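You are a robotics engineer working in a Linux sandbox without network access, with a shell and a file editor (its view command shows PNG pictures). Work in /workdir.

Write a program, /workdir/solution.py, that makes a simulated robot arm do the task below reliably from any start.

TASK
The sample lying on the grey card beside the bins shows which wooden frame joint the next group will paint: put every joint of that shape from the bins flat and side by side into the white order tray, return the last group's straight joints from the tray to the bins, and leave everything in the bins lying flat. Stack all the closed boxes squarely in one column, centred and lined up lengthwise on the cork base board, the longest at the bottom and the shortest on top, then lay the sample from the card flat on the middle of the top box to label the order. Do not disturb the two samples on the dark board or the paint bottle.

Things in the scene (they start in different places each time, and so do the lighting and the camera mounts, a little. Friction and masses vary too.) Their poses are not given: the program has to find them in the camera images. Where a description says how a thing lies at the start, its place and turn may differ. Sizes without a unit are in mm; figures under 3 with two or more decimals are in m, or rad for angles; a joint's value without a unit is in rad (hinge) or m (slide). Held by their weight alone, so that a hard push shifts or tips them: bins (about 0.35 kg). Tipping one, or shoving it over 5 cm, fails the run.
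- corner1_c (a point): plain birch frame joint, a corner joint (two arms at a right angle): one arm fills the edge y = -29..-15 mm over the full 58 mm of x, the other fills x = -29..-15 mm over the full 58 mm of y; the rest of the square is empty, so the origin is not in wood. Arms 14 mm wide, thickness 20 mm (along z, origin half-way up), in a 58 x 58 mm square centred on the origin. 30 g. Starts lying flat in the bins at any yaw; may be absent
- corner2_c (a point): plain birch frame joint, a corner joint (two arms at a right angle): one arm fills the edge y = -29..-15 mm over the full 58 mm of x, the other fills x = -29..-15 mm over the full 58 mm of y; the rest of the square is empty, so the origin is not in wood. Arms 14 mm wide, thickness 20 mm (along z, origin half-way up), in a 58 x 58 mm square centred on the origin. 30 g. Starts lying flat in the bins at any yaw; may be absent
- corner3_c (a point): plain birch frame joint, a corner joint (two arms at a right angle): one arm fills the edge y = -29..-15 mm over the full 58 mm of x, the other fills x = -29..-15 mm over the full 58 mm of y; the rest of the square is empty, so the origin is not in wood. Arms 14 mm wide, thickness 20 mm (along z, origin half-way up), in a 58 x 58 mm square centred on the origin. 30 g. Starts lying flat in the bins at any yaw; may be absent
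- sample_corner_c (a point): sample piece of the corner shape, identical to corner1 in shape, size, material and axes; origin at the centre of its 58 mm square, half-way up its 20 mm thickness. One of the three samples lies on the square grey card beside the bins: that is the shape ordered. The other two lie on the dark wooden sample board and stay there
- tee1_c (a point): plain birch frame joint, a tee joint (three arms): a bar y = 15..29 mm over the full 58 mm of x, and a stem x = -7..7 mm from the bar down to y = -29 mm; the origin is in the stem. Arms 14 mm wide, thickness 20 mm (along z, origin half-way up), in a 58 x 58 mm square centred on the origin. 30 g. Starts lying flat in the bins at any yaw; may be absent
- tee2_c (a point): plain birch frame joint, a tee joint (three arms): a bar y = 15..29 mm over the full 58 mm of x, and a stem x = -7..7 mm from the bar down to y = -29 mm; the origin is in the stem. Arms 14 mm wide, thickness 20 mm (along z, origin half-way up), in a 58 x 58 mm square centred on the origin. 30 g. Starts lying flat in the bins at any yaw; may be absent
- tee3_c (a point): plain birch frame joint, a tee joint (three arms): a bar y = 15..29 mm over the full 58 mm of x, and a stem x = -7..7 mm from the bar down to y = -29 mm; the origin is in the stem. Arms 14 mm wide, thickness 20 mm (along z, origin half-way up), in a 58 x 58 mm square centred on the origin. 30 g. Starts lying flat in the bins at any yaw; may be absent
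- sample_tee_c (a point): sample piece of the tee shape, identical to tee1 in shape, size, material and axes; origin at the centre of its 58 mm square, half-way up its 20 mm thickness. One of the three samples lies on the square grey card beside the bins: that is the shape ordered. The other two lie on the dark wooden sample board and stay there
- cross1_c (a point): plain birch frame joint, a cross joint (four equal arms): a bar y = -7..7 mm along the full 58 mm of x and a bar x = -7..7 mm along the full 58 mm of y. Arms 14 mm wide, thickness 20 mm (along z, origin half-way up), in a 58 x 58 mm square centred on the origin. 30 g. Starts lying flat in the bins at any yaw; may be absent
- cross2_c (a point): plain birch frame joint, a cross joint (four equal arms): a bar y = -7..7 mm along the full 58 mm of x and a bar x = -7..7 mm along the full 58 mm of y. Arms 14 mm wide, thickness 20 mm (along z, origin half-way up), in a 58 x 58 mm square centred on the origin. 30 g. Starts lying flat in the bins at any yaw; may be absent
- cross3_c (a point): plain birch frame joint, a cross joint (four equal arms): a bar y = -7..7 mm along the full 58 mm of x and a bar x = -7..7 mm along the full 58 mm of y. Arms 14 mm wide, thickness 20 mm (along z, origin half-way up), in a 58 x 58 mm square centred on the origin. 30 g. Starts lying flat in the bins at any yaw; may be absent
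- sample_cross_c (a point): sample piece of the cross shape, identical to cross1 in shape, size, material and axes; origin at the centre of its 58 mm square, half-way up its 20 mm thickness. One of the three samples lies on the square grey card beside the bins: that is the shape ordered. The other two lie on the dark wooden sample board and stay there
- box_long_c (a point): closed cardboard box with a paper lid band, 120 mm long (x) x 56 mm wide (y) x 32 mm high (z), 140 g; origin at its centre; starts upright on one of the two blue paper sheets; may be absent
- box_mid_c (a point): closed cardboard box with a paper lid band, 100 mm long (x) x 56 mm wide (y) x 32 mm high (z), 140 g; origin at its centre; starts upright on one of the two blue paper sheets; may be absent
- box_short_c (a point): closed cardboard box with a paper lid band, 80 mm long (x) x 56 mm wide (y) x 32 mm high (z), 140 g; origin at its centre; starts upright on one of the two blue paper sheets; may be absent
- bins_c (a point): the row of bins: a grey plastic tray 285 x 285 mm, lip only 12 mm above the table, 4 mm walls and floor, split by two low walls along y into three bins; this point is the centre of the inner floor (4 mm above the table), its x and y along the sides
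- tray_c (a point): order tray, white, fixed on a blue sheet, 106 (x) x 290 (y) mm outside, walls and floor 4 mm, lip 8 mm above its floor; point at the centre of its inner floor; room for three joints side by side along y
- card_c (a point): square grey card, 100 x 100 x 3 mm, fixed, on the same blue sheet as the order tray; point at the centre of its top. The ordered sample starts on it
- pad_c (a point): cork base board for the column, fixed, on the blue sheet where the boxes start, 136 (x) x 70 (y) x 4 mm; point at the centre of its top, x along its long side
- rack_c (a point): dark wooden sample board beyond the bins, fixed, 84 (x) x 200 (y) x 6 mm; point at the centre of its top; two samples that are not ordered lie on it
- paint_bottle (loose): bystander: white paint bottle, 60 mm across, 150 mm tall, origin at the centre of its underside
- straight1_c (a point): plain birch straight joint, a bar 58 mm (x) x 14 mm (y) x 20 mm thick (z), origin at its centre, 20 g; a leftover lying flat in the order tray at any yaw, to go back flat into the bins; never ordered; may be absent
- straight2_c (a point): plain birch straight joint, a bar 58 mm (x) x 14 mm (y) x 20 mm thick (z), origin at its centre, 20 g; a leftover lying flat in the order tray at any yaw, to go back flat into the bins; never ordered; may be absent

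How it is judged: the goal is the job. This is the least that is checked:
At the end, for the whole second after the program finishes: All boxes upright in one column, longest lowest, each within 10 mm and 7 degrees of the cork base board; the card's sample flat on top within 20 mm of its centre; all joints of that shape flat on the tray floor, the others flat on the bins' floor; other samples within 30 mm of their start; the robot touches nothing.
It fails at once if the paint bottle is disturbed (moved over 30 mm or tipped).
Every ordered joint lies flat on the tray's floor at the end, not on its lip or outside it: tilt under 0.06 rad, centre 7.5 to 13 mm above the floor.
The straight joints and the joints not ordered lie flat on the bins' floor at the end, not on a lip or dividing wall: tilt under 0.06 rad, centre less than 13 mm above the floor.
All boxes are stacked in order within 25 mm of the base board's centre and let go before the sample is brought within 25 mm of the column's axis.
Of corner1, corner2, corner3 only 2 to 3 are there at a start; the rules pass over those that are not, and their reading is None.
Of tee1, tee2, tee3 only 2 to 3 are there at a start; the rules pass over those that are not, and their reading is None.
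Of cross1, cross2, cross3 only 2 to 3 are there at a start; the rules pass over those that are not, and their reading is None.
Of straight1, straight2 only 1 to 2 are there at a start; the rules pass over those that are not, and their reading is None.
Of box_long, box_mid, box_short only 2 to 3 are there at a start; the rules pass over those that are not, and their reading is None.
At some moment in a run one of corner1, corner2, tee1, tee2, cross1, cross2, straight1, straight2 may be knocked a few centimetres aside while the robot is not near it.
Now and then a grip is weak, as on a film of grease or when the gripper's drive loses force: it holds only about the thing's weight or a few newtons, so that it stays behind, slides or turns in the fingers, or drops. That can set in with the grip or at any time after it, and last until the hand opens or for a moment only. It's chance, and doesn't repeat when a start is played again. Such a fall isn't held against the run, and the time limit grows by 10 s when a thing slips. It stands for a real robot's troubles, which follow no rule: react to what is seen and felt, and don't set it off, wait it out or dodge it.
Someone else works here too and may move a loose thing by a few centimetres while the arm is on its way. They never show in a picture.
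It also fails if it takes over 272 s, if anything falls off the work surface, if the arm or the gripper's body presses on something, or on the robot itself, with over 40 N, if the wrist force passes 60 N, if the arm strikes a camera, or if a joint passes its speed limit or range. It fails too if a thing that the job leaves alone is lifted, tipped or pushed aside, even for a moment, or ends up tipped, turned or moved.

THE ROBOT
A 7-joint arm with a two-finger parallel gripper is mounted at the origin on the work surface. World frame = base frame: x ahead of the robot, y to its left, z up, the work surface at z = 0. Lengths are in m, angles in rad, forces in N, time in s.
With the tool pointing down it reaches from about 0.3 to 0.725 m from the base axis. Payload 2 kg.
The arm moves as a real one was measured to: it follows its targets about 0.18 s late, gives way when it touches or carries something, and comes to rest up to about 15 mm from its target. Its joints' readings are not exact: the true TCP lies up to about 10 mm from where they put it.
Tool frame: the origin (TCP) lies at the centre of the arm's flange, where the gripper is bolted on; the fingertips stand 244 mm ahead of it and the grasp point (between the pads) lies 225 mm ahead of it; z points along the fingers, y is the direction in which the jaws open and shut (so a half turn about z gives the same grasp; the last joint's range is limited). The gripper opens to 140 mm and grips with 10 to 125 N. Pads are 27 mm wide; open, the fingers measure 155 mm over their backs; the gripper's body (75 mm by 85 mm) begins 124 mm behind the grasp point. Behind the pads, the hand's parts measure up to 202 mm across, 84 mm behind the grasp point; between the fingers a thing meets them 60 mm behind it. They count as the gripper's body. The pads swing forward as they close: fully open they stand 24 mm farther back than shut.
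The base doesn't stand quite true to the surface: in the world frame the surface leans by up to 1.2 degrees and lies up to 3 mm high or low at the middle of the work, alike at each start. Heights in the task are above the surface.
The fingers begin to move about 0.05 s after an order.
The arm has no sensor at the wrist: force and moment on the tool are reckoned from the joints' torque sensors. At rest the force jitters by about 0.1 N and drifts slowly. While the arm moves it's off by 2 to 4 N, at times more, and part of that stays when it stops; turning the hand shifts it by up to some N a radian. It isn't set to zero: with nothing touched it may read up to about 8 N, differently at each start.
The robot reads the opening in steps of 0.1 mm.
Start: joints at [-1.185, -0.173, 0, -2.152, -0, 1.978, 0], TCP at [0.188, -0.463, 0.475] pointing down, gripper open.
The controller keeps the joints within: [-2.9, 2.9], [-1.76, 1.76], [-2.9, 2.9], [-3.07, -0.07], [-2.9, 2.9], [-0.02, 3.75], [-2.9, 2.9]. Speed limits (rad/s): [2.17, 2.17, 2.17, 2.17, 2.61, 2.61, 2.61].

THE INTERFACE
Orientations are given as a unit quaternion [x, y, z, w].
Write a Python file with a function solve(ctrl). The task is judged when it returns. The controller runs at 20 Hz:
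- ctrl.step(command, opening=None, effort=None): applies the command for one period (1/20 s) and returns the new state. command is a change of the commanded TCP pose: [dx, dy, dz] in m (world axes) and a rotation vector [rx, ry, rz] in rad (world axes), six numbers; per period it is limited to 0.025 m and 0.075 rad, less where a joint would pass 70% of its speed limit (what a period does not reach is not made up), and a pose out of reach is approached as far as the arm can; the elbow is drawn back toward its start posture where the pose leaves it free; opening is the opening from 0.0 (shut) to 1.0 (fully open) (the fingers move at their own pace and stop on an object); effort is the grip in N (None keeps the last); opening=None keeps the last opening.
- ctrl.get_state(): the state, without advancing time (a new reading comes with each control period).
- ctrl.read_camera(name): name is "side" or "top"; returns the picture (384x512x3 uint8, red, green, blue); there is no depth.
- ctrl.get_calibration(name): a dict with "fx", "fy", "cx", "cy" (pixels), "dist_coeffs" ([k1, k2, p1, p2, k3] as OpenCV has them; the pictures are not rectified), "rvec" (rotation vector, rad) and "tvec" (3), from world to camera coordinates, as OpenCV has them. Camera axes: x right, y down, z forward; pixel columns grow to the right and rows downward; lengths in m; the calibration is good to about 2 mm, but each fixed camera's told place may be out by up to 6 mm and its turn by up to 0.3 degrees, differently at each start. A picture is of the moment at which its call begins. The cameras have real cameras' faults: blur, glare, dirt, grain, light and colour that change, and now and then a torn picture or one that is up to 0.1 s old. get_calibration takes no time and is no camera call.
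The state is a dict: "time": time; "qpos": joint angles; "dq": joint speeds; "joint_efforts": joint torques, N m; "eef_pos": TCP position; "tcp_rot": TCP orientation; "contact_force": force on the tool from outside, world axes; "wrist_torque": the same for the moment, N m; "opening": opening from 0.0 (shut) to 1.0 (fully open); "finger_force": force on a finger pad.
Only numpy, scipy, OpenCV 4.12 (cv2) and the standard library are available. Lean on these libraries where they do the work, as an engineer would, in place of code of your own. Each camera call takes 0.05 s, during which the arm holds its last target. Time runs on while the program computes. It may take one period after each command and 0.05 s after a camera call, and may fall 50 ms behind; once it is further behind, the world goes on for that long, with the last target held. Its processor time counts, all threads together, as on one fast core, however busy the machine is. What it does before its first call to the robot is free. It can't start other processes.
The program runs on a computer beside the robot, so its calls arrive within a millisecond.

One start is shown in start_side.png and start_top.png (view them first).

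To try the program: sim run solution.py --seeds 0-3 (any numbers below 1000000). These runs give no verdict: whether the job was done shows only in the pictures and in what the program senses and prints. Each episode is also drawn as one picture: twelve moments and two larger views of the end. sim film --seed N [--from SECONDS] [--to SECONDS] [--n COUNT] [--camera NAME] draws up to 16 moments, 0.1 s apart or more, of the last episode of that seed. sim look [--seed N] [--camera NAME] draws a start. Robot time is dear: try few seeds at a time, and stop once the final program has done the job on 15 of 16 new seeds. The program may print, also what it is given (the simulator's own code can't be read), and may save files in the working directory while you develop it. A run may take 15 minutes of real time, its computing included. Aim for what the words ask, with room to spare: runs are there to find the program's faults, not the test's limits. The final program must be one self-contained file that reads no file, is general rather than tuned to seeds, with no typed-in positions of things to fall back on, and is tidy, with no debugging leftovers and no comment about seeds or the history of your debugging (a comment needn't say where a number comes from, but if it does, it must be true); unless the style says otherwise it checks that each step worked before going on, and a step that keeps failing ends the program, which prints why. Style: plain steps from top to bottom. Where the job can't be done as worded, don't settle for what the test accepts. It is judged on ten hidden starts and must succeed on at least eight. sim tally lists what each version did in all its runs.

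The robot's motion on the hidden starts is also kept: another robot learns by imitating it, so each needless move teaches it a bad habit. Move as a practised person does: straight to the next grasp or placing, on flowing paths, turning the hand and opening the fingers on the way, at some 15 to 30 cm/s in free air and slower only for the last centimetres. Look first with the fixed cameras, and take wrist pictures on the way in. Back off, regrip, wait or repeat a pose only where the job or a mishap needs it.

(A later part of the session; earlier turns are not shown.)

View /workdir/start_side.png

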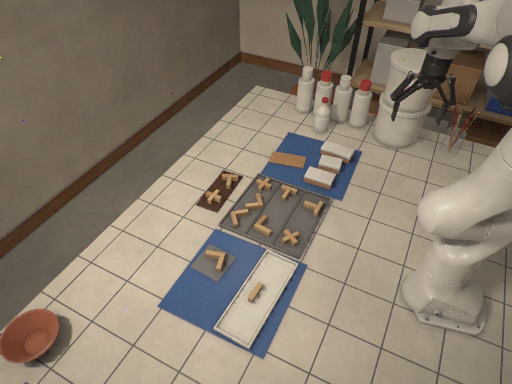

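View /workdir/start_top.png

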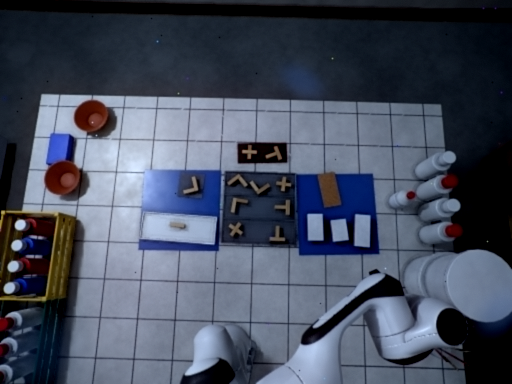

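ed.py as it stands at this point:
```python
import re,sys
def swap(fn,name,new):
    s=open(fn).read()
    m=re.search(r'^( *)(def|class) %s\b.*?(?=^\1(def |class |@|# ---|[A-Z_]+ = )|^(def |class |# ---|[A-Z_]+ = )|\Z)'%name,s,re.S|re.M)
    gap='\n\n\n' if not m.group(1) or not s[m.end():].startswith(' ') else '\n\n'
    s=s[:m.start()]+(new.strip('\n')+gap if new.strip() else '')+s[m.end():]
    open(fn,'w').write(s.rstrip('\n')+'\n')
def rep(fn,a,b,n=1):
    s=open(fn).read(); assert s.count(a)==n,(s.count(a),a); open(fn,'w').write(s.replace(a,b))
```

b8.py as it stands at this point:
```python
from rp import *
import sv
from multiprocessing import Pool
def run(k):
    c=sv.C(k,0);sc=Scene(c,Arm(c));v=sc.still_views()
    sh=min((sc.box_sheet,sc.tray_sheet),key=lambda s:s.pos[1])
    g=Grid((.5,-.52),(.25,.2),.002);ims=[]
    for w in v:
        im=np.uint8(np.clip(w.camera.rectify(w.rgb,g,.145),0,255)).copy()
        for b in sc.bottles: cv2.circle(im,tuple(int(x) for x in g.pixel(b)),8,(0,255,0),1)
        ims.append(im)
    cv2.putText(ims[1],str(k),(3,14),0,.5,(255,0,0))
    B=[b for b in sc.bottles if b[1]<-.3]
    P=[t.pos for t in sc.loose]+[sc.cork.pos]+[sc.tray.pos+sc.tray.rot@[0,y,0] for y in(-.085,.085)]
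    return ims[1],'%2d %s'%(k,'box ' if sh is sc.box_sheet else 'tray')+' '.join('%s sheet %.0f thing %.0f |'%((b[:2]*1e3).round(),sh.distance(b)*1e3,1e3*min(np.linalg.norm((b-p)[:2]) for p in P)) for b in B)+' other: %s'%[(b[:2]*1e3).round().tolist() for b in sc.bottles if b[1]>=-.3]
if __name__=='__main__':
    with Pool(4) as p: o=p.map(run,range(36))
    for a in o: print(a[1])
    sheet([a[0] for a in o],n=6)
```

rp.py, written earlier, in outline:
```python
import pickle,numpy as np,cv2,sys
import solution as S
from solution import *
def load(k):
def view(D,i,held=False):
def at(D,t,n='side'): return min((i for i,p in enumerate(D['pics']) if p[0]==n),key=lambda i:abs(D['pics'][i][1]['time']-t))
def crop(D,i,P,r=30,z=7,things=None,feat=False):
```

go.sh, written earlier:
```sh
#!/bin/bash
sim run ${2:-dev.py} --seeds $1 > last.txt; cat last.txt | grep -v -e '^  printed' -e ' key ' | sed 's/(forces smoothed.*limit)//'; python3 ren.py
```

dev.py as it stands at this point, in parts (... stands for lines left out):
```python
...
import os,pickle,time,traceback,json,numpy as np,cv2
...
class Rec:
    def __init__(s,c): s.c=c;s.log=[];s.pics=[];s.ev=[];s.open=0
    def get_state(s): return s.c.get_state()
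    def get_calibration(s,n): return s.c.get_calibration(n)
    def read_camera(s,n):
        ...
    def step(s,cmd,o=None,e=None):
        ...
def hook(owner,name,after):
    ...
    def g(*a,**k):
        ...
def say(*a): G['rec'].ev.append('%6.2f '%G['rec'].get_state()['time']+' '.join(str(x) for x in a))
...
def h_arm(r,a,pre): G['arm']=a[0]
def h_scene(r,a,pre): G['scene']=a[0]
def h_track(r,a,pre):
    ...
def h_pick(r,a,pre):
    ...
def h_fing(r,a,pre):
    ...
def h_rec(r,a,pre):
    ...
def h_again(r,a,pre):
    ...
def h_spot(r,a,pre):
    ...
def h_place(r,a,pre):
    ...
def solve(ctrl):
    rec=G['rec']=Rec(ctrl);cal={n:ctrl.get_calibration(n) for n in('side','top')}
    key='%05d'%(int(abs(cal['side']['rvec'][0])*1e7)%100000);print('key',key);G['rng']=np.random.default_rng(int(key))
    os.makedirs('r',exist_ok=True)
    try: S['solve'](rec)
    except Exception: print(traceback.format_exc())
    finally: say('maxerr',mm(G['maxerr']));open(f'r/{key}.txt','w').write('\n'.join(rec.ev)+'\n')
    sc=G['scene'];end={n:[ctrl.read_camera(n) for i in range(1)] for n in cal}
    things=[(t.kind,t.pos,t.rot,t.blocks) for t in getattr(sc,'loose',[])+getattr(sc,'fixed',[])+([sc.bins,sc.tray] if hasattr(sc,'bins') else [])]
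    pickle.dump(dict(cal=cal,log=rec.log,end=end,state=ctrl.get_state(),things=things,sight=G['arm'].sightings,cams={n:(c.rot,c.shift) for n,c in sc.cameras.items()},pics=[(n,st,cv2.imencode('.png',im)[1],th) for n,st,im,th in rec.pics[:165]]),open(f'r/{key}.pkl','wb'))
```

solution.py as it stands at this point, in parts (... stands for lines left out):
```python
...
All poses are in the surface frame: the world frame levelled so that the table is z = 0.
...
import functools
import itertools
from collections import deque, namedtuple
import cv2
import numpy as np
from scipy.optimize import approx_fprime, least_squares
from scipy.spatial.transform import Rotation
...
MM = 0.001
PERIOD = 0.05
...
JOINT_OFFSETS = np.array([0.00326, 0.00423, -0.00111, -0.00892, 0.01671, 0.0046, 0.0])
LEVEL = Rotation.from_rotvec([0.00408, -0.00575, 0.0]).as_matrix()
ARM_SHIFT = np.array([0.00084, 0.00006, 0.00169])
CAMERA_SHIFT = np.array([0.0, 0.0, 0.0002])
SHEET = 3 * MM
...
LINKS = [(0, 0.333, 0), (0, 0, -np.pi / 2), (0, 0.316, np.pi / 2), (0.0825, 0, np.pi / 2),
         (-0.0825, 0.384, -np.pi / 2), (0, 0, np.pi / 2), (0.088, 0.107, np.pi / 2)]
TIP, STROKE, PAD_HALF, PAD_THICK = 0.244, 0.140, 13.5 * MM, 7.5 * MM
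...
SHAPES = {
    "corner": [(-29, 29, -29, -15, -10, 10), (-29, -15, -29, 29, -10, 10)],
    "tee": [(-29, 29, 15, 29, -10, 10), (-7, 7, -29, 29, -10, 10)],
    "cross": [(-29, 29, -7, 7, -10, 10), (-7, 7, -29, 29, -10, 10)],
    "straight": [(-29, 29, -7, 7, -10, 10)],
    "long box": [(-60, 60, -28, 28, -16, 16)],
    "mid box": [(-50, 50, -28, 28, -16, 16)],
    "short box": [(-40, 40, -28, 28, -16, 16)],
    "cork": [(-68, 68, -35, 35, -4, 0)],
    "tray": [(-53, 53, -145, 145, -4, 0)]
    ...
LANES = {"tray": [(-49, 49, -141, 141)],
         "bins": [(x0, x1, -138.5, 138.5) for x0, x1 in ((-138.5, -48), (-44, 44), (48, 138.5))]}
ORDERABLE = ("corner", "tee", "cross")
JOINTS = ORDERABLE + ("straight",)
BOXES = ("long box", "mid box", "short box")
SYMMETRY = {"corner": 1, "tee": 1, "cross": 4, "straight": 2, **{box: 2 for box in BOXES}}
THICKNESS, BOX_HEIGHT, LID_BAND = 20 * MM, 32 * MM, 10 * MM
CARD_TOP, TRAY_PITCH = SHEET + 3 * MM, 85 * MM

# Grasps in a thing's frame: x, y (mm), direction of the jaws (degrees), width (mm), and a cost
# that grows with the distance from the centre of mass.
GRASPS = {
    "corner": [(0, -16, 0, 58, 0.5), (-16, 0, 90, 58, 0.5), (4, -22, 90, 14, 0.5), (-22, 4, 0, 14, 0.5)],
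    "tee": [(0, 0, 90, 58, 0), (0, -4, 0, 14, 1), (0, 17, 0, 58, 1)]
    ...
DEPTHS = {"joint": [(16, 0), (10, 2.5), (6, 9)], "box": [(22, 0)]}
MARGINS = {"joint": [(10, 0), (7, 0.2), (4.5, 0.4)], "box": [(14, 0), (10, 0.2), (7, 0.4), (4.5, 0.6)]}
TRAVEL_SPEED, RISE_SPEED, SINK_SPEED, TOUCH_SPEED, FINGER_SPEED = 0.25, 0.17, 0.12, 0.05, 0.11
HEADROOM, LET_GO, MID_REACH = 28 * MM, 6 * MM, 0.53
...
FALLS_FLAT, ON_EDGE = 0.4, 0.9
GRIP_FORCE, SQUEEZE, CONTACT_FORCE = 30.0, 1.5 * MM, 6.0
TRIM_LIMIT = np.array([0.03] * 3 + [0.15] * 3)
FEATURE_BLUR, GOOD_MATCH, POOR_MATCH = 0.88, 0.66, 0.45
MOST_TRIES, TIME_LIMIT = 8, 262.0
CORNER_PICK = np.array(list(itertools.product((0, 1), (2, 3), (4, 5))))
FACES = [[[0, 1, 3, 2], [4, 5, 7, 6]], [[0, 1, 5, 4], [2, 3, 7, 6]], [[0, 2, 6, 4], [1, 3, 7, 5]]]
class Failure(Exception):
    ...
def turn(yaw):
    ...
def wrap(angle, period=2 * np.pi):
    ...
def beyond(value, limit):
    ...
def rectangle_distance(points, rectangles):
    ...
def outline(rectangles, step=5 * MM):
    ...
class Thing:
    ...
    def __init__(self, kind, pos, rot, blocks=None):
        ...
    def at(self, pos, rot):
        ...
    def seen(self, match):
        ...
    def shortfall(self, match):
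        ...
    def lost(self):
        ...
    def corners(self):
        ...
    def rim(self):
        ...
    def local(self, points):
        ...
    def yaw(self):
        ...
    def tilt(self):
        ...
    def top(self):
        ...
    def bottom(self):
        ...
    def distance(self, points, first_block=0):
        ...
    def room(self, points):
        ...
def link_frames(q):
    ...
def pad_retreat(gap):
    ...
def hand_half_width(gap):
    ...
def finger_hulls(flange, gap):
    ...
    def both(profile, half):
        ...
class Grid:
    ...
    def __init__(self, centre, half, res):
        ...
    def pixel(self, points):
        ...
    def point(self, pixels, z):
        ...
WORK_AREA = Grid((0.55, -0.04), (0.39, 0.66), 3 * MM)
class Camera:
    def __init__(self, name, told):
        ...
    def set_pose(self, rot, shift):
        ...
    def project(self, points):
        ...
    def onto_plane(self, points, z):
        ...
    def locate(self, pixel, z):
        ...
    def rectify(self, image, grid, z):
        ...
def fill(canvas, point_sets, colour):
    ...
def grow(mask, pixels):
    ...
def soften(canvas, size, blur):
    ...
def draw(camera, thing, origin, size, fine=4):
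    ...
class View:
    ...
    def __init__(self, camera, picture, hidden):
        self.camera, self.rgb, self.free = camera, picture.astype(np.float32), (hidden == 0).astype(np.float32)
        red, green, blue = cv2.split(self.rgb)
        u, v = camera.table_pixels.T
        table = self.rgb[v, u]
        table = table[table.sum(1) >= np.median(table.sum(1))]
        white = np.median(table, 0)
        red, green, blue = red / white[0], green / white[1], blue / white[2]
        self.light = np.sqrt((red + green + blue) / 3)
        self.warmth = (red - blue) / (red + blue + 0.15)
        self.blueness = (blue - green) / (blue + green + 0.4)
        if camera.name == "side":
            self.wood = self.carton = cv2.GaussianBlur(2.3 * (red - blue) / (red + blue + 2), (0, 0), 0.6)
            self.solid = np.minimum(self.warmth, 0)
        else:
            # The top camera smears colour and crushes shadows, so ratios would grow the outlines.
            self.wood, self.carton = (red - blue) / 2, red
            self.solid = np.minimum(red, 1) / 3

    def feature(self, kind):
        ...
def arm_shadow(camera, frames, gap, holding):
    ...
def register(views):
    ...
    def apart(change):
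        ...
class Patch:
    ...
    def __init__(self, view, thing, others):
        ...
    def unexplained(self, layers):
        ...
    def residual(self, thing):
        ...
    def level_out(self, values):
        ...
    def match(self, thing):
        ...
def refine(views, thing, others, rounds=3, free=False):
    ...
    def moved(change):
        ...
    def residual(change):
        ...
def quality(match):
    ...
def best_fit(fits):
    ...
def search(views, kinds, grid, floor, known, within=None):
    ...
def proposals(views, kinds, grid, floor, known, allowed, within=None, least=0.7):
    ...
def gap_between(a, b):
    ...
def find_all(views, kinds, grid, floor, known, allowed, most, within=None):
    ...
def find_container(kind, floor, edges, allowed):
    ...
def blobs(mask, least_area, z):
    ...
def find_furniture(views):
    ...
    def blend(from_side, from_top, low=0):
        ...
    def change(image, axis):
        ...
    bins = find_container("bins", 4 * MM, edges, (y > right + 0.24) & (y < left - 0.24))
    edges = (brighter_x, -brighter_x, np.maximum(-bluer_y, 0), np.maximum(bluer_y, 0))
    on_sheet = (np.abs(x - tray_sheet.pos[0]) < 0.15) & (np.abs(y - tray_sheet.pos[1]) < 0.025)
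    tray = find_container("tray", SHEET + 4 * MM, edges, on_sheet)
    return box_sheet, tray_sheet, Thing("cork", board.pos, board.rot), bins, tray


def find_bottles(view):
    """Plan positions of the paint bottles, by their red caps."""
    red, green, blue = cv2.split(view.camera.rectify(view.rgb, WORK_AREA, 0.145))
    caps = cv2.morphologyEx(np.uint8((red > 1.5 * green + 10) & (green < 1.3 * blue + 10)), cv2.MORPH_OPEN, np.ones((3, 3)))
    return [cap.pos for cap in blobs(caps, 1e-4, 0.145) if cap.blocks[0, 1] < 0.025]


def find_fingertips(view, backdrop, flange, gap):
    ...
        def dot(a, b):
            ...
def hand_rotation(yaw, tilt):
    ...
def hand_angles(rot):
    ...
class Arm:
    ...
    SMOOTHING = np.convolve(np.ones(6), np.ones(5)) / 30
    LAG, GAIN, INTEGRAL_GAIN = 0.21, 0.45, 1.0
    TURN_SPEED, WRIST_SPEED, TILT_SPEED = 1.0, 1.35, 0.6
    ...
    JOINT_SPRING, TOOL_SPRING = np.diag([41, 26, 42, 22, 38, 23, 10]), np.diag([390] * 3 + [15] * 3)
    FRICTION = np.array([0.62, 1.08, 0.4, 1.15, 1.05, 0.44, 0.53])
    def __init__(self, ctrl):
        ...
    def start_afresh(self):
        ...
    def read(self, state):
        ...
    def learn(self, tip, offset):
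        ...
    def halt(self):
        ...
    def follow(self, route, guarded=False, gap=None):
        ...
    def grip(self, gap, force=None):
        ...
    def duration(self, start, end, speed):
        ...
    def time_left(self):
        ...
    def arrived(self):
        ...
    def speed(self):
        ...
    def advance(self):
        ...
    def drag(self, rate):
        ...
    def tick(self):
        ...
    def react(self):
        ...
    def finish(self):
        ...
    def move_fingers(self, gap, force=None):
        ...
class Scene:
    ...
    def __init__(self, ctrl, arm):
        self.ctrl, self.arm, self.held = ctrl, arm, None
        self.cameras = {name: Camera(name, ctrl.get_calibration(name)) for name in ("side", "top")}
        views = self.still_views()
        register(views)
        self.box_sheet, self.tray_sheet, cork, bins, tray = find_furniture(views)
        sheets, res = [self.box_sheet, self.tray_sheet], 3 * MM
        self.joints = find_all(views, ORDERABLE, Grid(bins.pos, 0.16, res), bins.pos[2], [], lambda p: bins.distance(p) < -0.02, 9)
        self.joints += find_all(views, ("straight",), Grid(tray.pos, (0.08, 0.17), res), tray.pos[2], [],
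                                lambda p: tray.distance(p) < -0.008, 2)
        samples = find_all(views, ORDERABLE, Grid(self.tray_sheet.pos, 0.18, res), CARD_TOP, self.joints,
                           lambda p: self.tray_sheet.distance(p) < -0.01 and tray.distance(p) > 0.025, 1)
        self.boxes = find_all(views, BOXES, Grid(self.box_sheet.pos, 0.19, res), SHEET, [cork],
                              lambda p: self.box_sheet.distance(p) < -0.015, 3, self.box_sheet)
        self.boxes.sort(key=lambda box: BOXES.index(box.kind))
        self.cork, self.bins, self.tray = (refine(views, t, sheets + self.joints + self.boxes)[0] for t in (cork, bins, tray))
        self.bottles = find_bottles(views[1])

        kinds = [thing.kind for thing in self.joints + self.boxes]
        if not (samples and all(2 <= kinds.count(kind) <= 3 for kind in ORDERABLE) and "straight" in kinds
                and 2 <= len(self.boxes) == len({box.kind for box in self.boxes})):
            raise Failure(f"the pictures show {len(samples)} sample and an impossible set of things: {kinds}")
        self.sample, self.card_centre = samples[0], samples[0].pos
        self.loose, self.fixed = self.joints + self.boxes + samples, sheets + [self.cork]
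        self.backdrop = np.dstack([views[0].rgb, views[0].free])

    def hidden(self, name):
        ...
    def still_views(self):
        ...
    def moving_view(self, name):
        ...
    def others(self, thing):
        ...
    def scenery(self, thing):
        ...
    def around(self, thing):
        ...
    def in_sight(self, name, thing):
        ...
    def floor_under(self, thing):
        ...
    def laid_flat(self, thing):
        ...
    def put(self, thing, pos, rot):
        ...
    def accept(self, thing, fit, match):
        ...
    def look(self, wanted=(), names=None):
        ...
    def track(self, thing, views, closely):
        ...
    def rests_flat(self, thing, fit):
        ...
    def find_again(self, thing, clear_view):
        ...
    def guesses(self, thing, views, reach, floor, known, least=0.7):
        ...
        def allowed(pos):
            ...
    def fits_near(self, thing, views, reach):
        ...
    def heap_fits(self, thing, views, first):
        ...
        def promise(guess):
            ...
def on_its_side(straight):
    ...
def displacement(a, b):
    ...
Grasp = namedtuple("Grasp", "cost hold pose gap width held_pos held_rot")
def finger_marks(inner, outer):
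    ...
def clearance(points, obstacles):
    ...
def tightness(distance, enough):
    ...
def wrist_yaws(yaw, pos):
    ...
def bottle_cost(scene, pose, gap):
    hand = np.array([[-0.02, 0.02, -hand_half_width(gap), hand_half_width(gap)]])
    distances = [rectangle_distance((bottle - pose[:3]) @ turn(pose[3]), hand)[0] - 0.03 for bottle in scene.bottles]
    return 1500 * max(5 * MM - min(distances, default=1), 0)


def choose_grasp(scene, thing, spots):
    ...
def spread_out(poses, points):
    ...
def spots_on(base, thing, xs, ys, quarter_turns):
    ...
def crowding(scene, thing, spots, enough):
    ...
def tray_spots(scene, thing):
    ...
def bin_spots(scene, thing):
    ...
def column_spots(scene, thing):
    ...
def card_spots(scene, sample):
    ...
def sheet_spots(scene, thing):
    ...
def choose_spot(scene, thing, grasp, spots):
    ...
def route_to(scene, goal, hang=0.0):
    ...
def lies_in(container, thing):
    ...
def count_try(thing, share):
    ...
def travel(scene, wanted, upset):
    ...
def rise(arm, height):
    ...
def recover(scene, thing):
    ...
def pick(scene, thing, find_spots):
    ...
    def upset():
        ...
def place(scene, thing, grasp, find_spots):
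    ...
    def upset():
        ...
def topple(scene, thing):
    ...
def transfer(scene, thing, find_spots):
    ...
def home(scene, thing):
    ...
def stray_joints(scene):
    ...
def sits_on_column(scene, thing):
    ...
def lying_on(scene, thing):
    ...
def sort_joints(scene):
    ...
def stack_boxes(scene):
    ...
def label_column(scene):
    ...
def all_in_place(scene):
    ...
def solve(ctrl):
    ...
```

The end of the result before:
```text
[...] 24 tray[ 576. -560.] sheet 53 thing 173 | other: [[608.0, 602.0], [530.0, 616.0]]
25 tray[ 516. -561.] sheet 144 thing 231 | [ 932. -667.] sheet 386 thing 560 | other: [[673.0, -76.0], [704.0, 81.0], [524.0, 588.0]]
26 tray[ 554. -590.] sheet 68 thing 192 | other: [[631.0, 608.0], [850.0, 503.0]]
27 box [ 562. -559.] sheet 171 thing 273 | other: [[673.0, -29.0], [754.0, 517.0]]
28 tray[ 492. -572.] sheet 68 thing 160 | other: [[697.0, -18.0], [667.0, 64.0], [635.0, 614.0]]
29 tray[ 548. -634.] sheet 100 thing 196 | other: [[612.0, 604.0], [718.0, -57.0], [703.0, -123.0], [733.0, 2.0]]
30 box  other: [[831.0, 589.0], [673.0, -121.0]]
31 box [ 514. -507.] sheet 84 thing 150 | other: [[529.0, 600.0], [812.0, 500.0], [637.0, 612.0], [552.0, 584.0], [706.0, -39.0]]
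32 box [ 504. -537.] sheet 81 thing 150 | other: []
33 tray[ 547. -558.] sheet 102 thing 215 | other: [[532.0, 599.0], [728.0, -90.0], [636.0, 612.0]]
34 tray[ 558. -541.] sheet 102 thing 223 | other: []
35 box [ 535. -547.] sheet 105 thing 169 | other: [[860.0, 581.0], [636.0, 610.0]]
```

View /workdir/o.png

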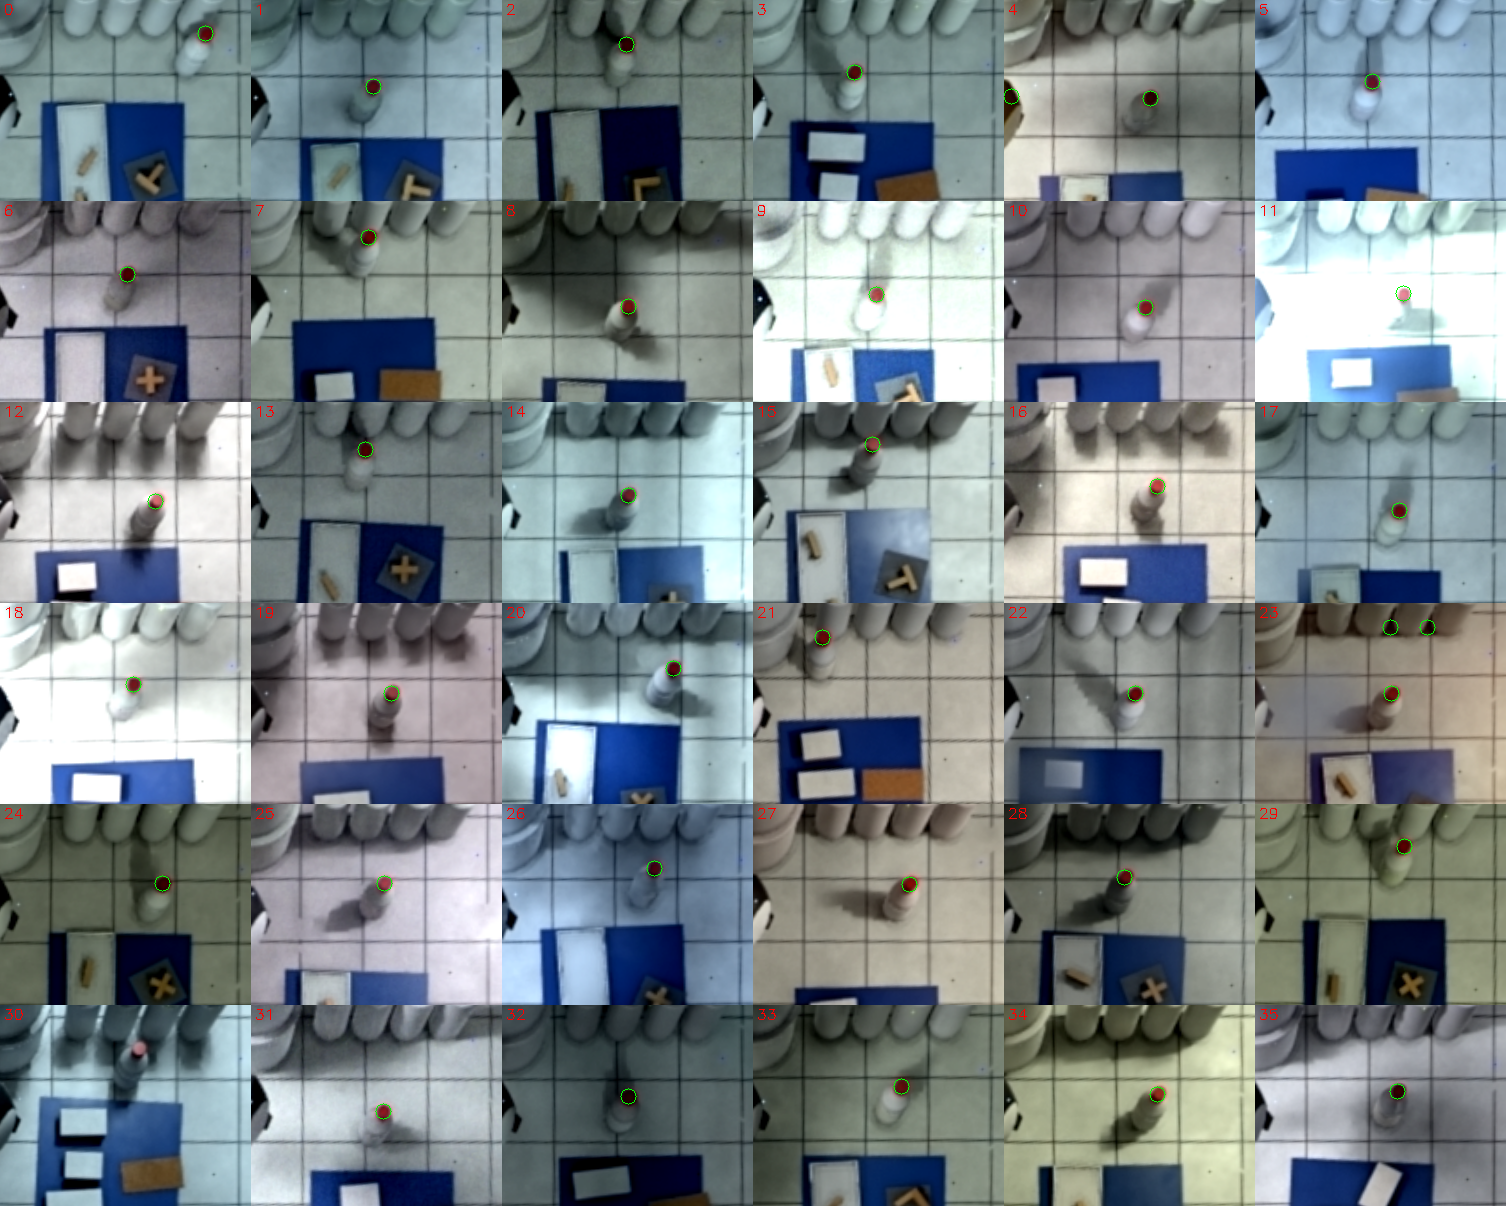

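```bash
cd /workdir && export OPENBLAS_NUM_THREADS=1 && cat > e12.py <<'EOF'
from ed import *
f='solution.py'
rep(f,"""        red, green, blue = cv2.split(self.rgb)
""","")
rep(f,"""        white = np.median(table, 0)
        red, green, blue = red / white[0], green / white[1], blue / white[2]
""","""        self.balanced = self.rgb / np.median(table, 0)
        red, green, blue = cv2.split(self.balanced)
""")
swap(f,'find_bottles','''
def find_bottles(view, bins):
    """Where there may be a paint bottle, by its red cap; the dark board by the bins looks red too."""
    red, green, blue = cv2.split(view.camera.rectify(view.balanced, WORK_AREA, BOTTLE_CAP))
    caps = cv2.morphologyEx(np.uint8((red > 1.3 * green + 0.08) & (green < 1.3 * blue + 0.06)), cv2.MORPH_OPEN, np.ones((3, 3)))
    return [cap.pos for cap in blobs(caps, 1e-4, BOTTLE_CAP) if cap.blocks[0, 1] < 0.025 and bins.distance(cap.pos) > 0.2]
''')
rep(f,"find_bottles(views[1])","find_bottles(views[1], bins)")
rep(f,"CARD_TOP, TRAY_PITCH = SHEET + 3 * MM, 85 * MM","CARD_TOP, TRAY_PITCH, BOTTLE_CAP, BOTTLE_RADIUS = SHEET + 3 * MM, 85 * MM, 145 * MM, 30 * MM")
rep(f,"hand)[0] - 0.03 for bottle in scene.bottles]\n    return 1500 * max(5 * MM - min(distances, default=1), 0)","hand)[0] for bottle in scene.bottles]\n    return 1500 * max(BOTTLE_RADIUS + 10 * MM - min(distances, default=1), 0)")
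rep('dev.py',"    sc=G['scene'];end={n:[ctrl.read_camera(n) for i in range(1)] for n in cal}","""    sc=G['scene'];arm=G['arm']
    if INJ.get('aside'):
        G['drop']=None;b=-np.sign(sc.cork.pos[1])*0-1.25;arm.follow([(np.r_[arm.lead[:2],.25,arm.lead[3:]],.25),(np.r_[.36,-.2,.25,-.5,0],.3),(np.r_[.36*np.cos(b),.36*np.sin(b),.25,b,0],.3)]);arm.finish()
    end={n:np.uint8(np.median([ctrl.read_camera(n) for i in range(3)],0)) for n in cal}""")
EOF
python3 e12.py; python3 b8.py | cut -c1-120; cat > fin.py <<'EOF'
"""End pictures, rectified, with the wanted outlines drawn over them."""
from rp import *
rows=[]
for k in sys.argv[1:]:
    D=load('s'+k);T=D['T'];cork=[t for t in T if t.kind=='cork'][0];bins,tray=T[-2:];boxes=[t for t in T if t.kind in BOXES];ims=[]
    want=[b.at(cork.pos+[0,0,.016+.032*i],cork.rot) for i,b in enumerate(boxes)]
    for n in('side','top'):
        c=D['cam'][n];im=D['end'][n];im=np.uint8(np.clip(im*(200/np.percentile(im,90)),0,255));z=4.5;u=np.round(c.project(cork.pos+[0,0,.05]));o=u-32
        cr=cv2.resize(cv2.getRectSubPix(im,(65,65),tuple(map(float,u))),(292,292),interpolation=cv2.INTER_CUBIC)
        for t in want:
            for p in (c.project(t.corners())[0][1::2]-o+.5)*z-.5: cv2.circle(cr,tuple(int(round(x)) for x in p),2,(255,0,0),-1)
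        ims.append(cr)
    g=Grid(((bins.pos+tray.pos)/2+[.04,0,0]),(.19,.345),.38/291)
    for n in('side','top'):
        im=D['end'][n];im=np.uint8(np.clip(im*(200/np.percentile(im,90)),0,255));ims.append(np.ascontiguousarray(D['cam'][n].rectify(im,g,.02).transpose(1,0,2)[::-1,::-1]))
    r=np.hstack(ims);cv2.putText(r,k,(3,16),0,.6,(255,0,0),2);rows.append(r)
cv2.imwrite('o.png',np.vstack(rows)[...,::-1])
EOF
echo '{"aside":1}' > inject.json; ./go.sh 5,20-23;  for k in 5 20 21 22 23; do echo == $k; grep -v -e "miss 0 first" -e "^ *[0-9.]* pick" r/s$k.txt | cut -c1-150; done; python3 fin.py 5 20 21 22 23
```

View /workdir/o.png

```text
 0 tray[ 661. -652.] sheet 89 thing 267 | other: []
 1 tray[ 493. -547.] sheet 64 thing 148 | other: [[528.0, 602.0]]
 2 tray[ 501. -631.] sheet 73 thing 173 | other: [[565.0, 602.0], [826.0, 493.0], [760.0, 544.0]]
 3 box [ 454. -576.] sheet 55 thing 119 | other: [[802.0, 536.0], [643.0, 616.0]]
 4 tray[ 542. -525.] sheet 118 thing 220 | [ 264. -527.] sheet 143 thing 247 | other: [[861.0, 579.0], [634.0, 608.0]]
 5 box [ 484. -555.] sheet 92 thing 234 | other: [[760.0, 558.0]]
 6 tray[ 506. -573.] sheet 59 thing 161 | other: [[639.0, 608.0], [810.0, 522.0], [598.0, 563.0]]
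 7 box [ 487. -649.] sheet 120 thing 282 | other: [[750.0, 554.0]]
 8 tray[ 504. -510.] sheet 113 thing 201 | other: [[852.0, 599.0]]
 9 tray[ 498. -534.] sheet 75 thing 149 | other: [[774.0, 581.0]]
10 box [ 534. -507.] sheet 73 thing 224 | other: [[530.0, 608.0]]
11 box [ 547. -534.] sheet 67 thing 156 | other: [[806.0, 581.0], [613.0, 610.0]]
12 box [ 562. -522.] sheet 52 thing 191 | other: []
13 tray[ 478. -624.] sheet 97 thing 172 | other: [[812.0, 530.0], [870.0, 578.0]]
14 tray[ 504. -534.] sheet 67 thing 144 | other: [[571.0, 581.0], [607.0, 611.0]]
15 tray[ 490. -636.] sheet 83 thing 178 | other: [[774.0, 540.0]]
16 box [ 556. -552.] sheet 81 thing 172 | other: [[844.0, 595.0]]
17 tray[ 538. -502.] sheet 82 thing 184 | other: [[867.0, 578.0], [634.0, 610.0], [532.0, 614.0], [874.0, 550.0], [792.0
18 box [ 518. -558.] sheet 121 thing 192 | other: [[566.0, 600.0], [818.0, 494.0], [760.0, 548.0]]
19 box [ 532. -540.] sheet 96 thing 224 | other: [[846.0, 610.0]]
20 tray[ 594. -589.] sheet 65 thing 238 | other: [[634.0, 608.0]]
21 box [ 390. -651.] sheet 115 thing 179 | other: [[756.0, 524.0], [759.0, 576.0]]
22 box [ 512. -538.] sheet 70 thing 190 | other: [[524.0, 616.0], [781.0, 540.0]]
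23 tray[ 523. -538.] sheet 73 thing 164 | [ 169. -416.] sheet 194 thing 278 | [ 522. -670.] sheet 205 thing 288 | other:
24 tray[ 577. -560.] sheet 53 thing 174 | other: [[608.0, 604.0], [562.0, 599.0], [532.0, 616.0]]
25 tray[ 517. -560.] sheet 144 thing 230 | other: [[524.0, 588.0]]
26 tray[ 554. -592.] sheet 69 thing 193 | other: [[632.0, 603.0]]
27 box [ 564. -559.] sheet 171 thing 274 | other: [[755.0, 518.0]]
28 tray[ 493. -572.] sheet 68 thing 161 | other: [[636.0, 612.0], [753.0, 534.0]]
29 tray[ 550. -637.] sheet 103 thing 200 | other: [[612.0, 605.0], [640.0, 611.0]]
30 box [ 528. -633.] sheet 54 thing 146 | other: [[835.0, 603.0]]
31 box [ 514. -505.] sheet 83 thing 148 | other: [[528.0, 600.0], [814.0, 501.0], [634.0, 605.0], [577.0, 568.0], [552.0
32 box [ 504. -535.] sheet 79 thing 149 | other: [[576.0, 616.0], [639.0, 612.0]]
33 tray[ 547. -558.] sheet 102 thing 215 | other: [[530.0, 599.0], [636.0, 612.0]]
34 tray[ 557. -542.] sheet 103 thing 223 | other: []
35 box [ 536. -548.] sheet 105 thing 170 | other: [[636.0, 608.0], [812.0, 527.0]]
seed 5: ran (60.16 s, 1.41 s of it while the program computed)
  peaks : {'wrist_N': 7.42, 'joint_speed': 0.54}; upsets: ['straight1 knocked at 56.1 s']
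    1.2 ordered: cross
    55.6 done: everything is in its place
seed 20: ran (65.97 s, 1.42 s of it while the program computed)
  peaks : {'wrist_N': 6.61, 'joint_speed': 0.55}
    1.2 ordered: cross
    32.7 the long box slipped out of the fingers
    60.3 done: everything is in its place
seed 21: ran (60.09 s, 1.29 s of it while the program computed)
  peaks : {'wrist_N': 6.74, 'joint_speed': 0.56}; upsets: ['corner2 knocked at 40.5 s']
    1.2 ordered: tee
    55.7 done: everything is in its place
seed 22: ran (58.85 s, 1.25 s of it while the program computed)
  peaks : {'wrist_N': 7.01, 'joint_speed': 0.47}
    1.2 ordered: tee
    54.7 done: everything is in its place
seed 23: ran (58.03 s, 1.32 s of it while the program computed)
  peaks : {'wrist_N': 6.8, 'joint_speed': 0.52}; upsets: ['cross2 knocked at 32.9 s']
    1.1 ordered: cross
    52.5 done: everything is in its place
seed 5 drawn, picture: /workdir/pics/film_70_5.png
seed 20 drawn, picture: /workdir/pics/film_70_20.png
seed 21 drawn, picture: /workdir/pics/film_70_21.png
seed 22 drawn, picture: /workdir/pics/film_70_22.png
seed 23 drawn, picture: /workdir/pics/film_70_23.png
5 run
== 5
  1.16 PRINT ordered: cross
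  5.76   got w 12.4 gap 34.0 cost 1.7 err [ 0.5  0.4 -1.2] yaw -0.79 0.00 off [-1.5 -1.7] 4 
  8.21   open at [539.1  96.6   6.7] err [ 0.5  0.2 -0.2] 
 10.62   got w 56.2 gap 78.0 cost 2.9 err [ 0.2 -0.2 -0.1] yaw -0.17 -0.00 off [-1.2 -1.3] 6 
 12.77   open at [428.3 235.   14.3] err [0.3 0.3 0.2] 
 16.62   got w 12.3 gap 34.0 cost 3.0 err [0.7 0.8 0.8] yaw 1.79 -0.00 off [-1.2 -1.9] 8 
 19.32   open at [445.9  97.4   9.1] err [ 0.5 -0.1  0.3] 
 22.07   got w 56.2 gap 78.0 cost 4.0 err [-0.4  0.1  0.4] yaw 1.21 -0.00 off [-1.6 -1.3] 10 
 25.27   open at [431.8 319.9  14.9] err [0.6 0.4 0.3] 
 29.07   got w 56.1 gap 78.0 cost 3.7 err [ 0.4 -0.3  1. ] yaw 1.34 -0.00 off [-2.6 -0.9] 12 
 32.77   open at [434.6 405.2  15.7] err [-0.1  0.9  0.5] 
 37.42   got w 54.6 gap 84.0 cost 1.8 err [ 0.5 -0.8  0.2] yaw 0.05 -0.00 off [-2.  -0.9] 14 
 39.92   open at [ 558.8 -333.1   14.8] err [-0.9 -0.2  0.2] 
 42.77   got w 54.6 gap 84.0 cost 0.6 err [ 1.  -0.6  1.1] yaw -0.07 0.00 off [-1.8 -0.5] 15 
 44.92   open at [ 561.9 -329.8   47.7] err [1.7 3.  0.2] 
 49.77   got w 56.3 gap 78.0 cost 0.6 err [-0.3 -1.2  0.9] yaw -0.05 -0.00 off [-2.5 -1.8] 17 
 53.98   open at [ 558.  -334.7   73.4] err [-1.  -1.7  0.4] 
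 55.62 PRINT done: everything is in its place
 55.62 maxerr [16.3 41.1]
== 20
  1.17 PRINT ordered: cross
  3.57   got w 12.4 gap 28.0 cost 2.0 err [ 0.6  0.4 -0.9] yaw -1.74 0.00 off [ 1.6 -3.3] 2 
  6.47   open at [ 606.6 -158.5    7.1] err [ 0.3  0.6 -0. ] 
  9.34   got w 56.2 gap 78.0 cost 4.3 err [ 0.9 -0.2  0.3] yaw -0.77 -0.00 off [ 2.1 -5.1] 4 
 11.99   open at [ 387.  -287.6   14.7] err [1.2 0.6 0.2] 
 15.35   got w 56.3 gap 72.0 cost 1.9 err [1.5 0.5 0.7] yaw 0.64 -0.00 off [ 1.5 -5.1] 7 
 18.60   open at [ 391.2 -373.2    9.1] err [-0.4 -0.2  0.2] 
 22.45   got w 56.1 gap 78.0 cost 4.8 err [-0.9 -2.1  0.9] yaw -1.36 -0.00 off [ 1.5 -4.8] 8 
 26.15   open at [ 394.6 -461.8   18.4] err [-0.8 -2.1  3.3] 
 31.55   got w 54.6 gap 76.0 cost 2.0 err [ 0.1 -0.4 -0.2] yaw 0.02 -0.00 off [ 1.4 -4.1] 10 
 32.70 PRINT the long box slipped out of the fingers
 32.70 recover long box [419.8 357.6  19. ] tilt 0.00 {'side': 0.9, 'top': 0.9}
 34.30   find_again True
 34.30   recovered long box [420.1 357.7  19. ] tilt 0.00 {'side': 0.9, 'top': 0.9}
 36.20   got w 54.6 gap 76.0 cost 0.4 err [ 0.5  0.2 -1.2] yaw 0.03 -0.00 off [ 1.3 -4.5] 11 
 38.55   open at [598.  382.7  13.5] err [ 0.4 -0.9  0.3] 
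 41.50   got w 54.6 gap 84.0 cost 0.3 err [0.1 1.1 0.4] yaw 0.01 -0.00 off [ 1.3 -4.5] 11 
 43.70   open at [598.3 381.4  47.1] err [ 1.1 -2.1  0.3] 
 46.80   got w 54.6 gap 84.0 cost 0.9 err [1.7 1.5 0.6] yaw 0.46 -0.00 off [ 1.2 -4.4] 12 
 49.25   open at [598.5 384.8  79.3] err [-0.7  1.2  0.3] 
 54.30   got w 56.3 gap 78.0 cost 1.7 err [0.3 0.1 1. ] yaw -0.76 -0.00 off [ 2.  -4.6] 16 
 58.70   open at [596.9 384.1 105.5] err [-0.3  0.5  0.3] 
 60.30 PRINT done: everything is in its place
 60.30 maxerr [16.9 45.2]
== 21
  1.19 PRINT ordered: tee
  4.64   got w 56.5 gap 78.0 cost 2.3 err [ 0.7  0.1 -1.1] yaw -0.06 -0.00 off [-0.9 -0.8] 2 
  8.09   open at [406.1 400.6  11. ] err [2.1 1.8 3.9] 
 11.89   got w 12.3 gap 34.0 cost 3.2 err [ 1.1  0.  -0.4] yaw 1.67 -0.00 off [-0.5 -0.9] 5 
 12.99   track corner [603.2   8.1  14. ] d [0. 0. 0.] dyaw 0.0 miss 1  ['side'] {'side': 0.91, 'top': 0.85}
 14.84   open at [422.5 -84.9   7.7] err [-0.1 -0.6 -0. ] 
 17.40   got w 12.3 gap 28.0 cost 4.4 err [0.7 0.1 0.3] yaw 1.01 -0.00 off [-1.  -1.3] 6 
 20.40   open at [417.7 318.   11.4] err [ 0.1  0.3 -0. ] 
 24.25   got w 12.3 gap 34.0 cost 3.9 err [0.2 0.1 0.8] yaw 1.36 -0.00 off [-2.1 -0.9] 8 
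 27.35   open at [414.9 232.8  11.7] err [ 0.2  0.4 -0.1] 
 32.00   got w 54.6 gap 84.0 cost 1.9 err [ 0.2 -0.2  0.8] yaw -0.06 -0.00 off [-1.7 -0.8] 10 
 34.25   open at [ 556.1 -388.4   15.2] err [-0.2  0.4 -0. ] 
 37.10   got w 54.6 gap 84.0 cost 0.4 err [ 1.5 -2.   0.8] yaw 0.06 -0.00 off [-1.9 -0.6] 11 
 39.25   open at [ 558.1 -389.    47.4] err [ 0.7 -0.2  0.2] 
 41.35   track corner [540.1  74.9  14. ] d [ 29.9 -17.5   0. ] dyaw -13.3 miss 0  ['side'] {'side': 0.91, 'top': 0.85}
 42.20   got w 54.6 gap 84.0 cost 0.5 err [-0.1 -1.3  0.9] yaw -0.11 0.00 off [-1.3 -0.8] 14 
 44.50   open at [ 557.5 -387.6   79.4] err [1.3 1.2 0. ] 
 49.60   got w 56.4 gap 78.0 cost 1.6 err [-0.2 -0.7  0.8] yaw -0.57 -0.00 off [-1.7 -0.6] 17 
 54.10   open at [ 556.  -389.7  105.4] err [-0.3 -0.9  0.4] 
 55.70 PRINT done: everything is in its place
 55.70 maxerr [19.3 35.5]
== 22
  1.16 PRINT ordered: tee
  4.86   got w 12.3 gap 34.0 cost 3.9 err [ 1.1  0.4 -0.7] yaw -0.17 0.00 off [-1.9 -3.8] 3 
  8.06   open at [410.8 316.4  10.3] err [ 0.2  0.6 -0.1] 
 10.86   track straight [403.2 262.5  17. ] d [-1.2  3.3  0. ] dyaw 1.0 miss 0  ['side'] {'side': 0.98, 'top': 0.89}
 12.96   got w 12.3 gap 34.0 cost 1.2 err [0.  0.1 0.3] yaw 1.78 -0.00 off [-1.5 -3.2] 7 
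 15.21   open at [434.8 112.2   8.5] err [0.1 0.4 0.2] 
 19.06   got w 56.4 gap 78.0 cost 2.1 err [ 0.8 -0.2  0.2] yaw -0.19 0.00 off [-1.5 -3.8] 9 
 21.41   open at [416.3 231.    8.4] err [ 0.4  0.1 -0.1] 
 25.31   got w 12.3 gap 34.0 cost 3.3 err [0.5 0.6 0.5] yaw 1.83 -0.00 off [-1.3 -3. ] 11 
 28.16   open at [527.1 111.2   8.9] err [-0.6 -0.8  0.3] 
 31.96   got w 54.6 gap 76.0 cost 2.3 err [ 0.8 -0.   0.1] yaw -0.08 0.00 off [-2.3 -4.1] 13 
 34.36   open at [ 537.8 -284.1   14.6] err [-0.5  0.1  0.1] 
 37.26   got w 54.6 gap 84.0 cost 0.5 err [ 0.9 -0.5  1. ] yaw 0.00 -0.00 off [-2.3 -3.9] 14 
 39.46   open at [ 538.9 -282.3   47.4] err [0.6 1.9 0. ] 
 42.51   got w 54.6 gap 84.0 cost 0.5 err [-0.1 -1.5  1. ] yaw 0.04 -0.00 off [-2.5 -4.4] 16 
 44.86   open at [ 536.9 -284.7   79.5] err [-0.3 -0.3  0.1] 
 49.26   got w 56.4 gap 78.0 cost 1.3 err [0.4 0.  0.9] yaw 0.70 -0.00 off [-1.4 -3.5] 18 
 53.06   open at [ 537.5 -285.5  105.3] err [-0.4 -1.1  0.2] 
 54.66 PRINT done: everything is in its place
 54.66 maxerr [13.9 33. ]
== 23
  1.13 PRINT ordered: cross
  2.88   track straight [ 445.9 -389.5   17. ] d [ 0.2 -5.1  0. ] dyaw 3.5 miss 0  ['side'] {'side': 0.96, 'top': 0.86}
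  4.93   got w 12.3 gap 34.0 cost 1.8 err [-0.4 -0.   0.9] yaw -2.07 0.00 off [-2.6 -5.9] 3 
  8.08   open at [554.1 -16.8   9.1] err [-0.3  0.3  0. ] 
 10.60   got w 56.1 gap 78.0 cost 4.1 err [ 0.6 -0.2  0.4] yaw -1.15 -0.00 off [-2.2 -5. ] 5 
 12.80   open at [ 467.3 -221.4   14.5] err [-0.1 -0.3 -0.2] 
 15.36   got w 56.2 gap 78.0 cost 4.1 err [ 0.6 -0.2  0.4] yaw -1.87 0.00 off [-1.9 -4.2] 7 
 17.81   open at [ 459.5 -306.    14.9] err [-0.4 -0.5  0.3] 
 21.21   got w 56.3 gap 72.0 cost 3.7 err [0.6 0.1 1.2] yaw -0.28 -0.00 off [-2.4 -4.5] 9 
 24.21   open at [ 453.  -390.6    9.8] err [-0.  -0.4  0.5] 
 29.21   got w 54.6 gap 84.0 cost 0.3 err [0.5 0.5 0.6] yaw -0.01 -0.00 off [-1.7 -4.2] 12 
 31.46   open at [625.7 329.7  14.7] err [-0.2 -0.3 -0.2] 
 34.36   got w 54.6 gap 84.0 cost 0.5 err [0.2 0.6 0.9] yaw -0.13 0.00 off [-1.5 -4.5] 13 
 36.56   open at [626.9 327.2  47.5] err [ 1.4 -2.7  0.2] 
 39.56   got w 54.6 gap 84.0 cost 0.1 err [1.8 2.  0.9] yaw 0.01 -0.00 off [-1.9 -4.7] 14 
 41.86   open at [627.1 331.1  79.4] err [-0.2  1.1  0.1] 
 45.26   track cross [ 445.7 -252.8   17. ] d [-20.4 -33.7   0. ] dyaw 0.9 miss 0  ['side'] {'side': 0.93, 'top': 0.8}
 45.66   track cross [ 458.7 -307.    17. ] d [-0.5 -2.9  0. ] dyaw 10.7 miss 0  ['side'] {'side': 0.93, 'top': 0.8}
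 46.56   got w 56.3 gap 78.0 cost 1.3 err [ 0.5 -0.6  1.4] yaw 0.47 -0.00 off [-2.9 -5.1] 19 
 50.66   open at [625.7 330.3 105.9] err [0.1 0.4 0.3] 
 52.51 PRINT done: everything is in its place
 52.51 maxerr [19.1 37.9]
```

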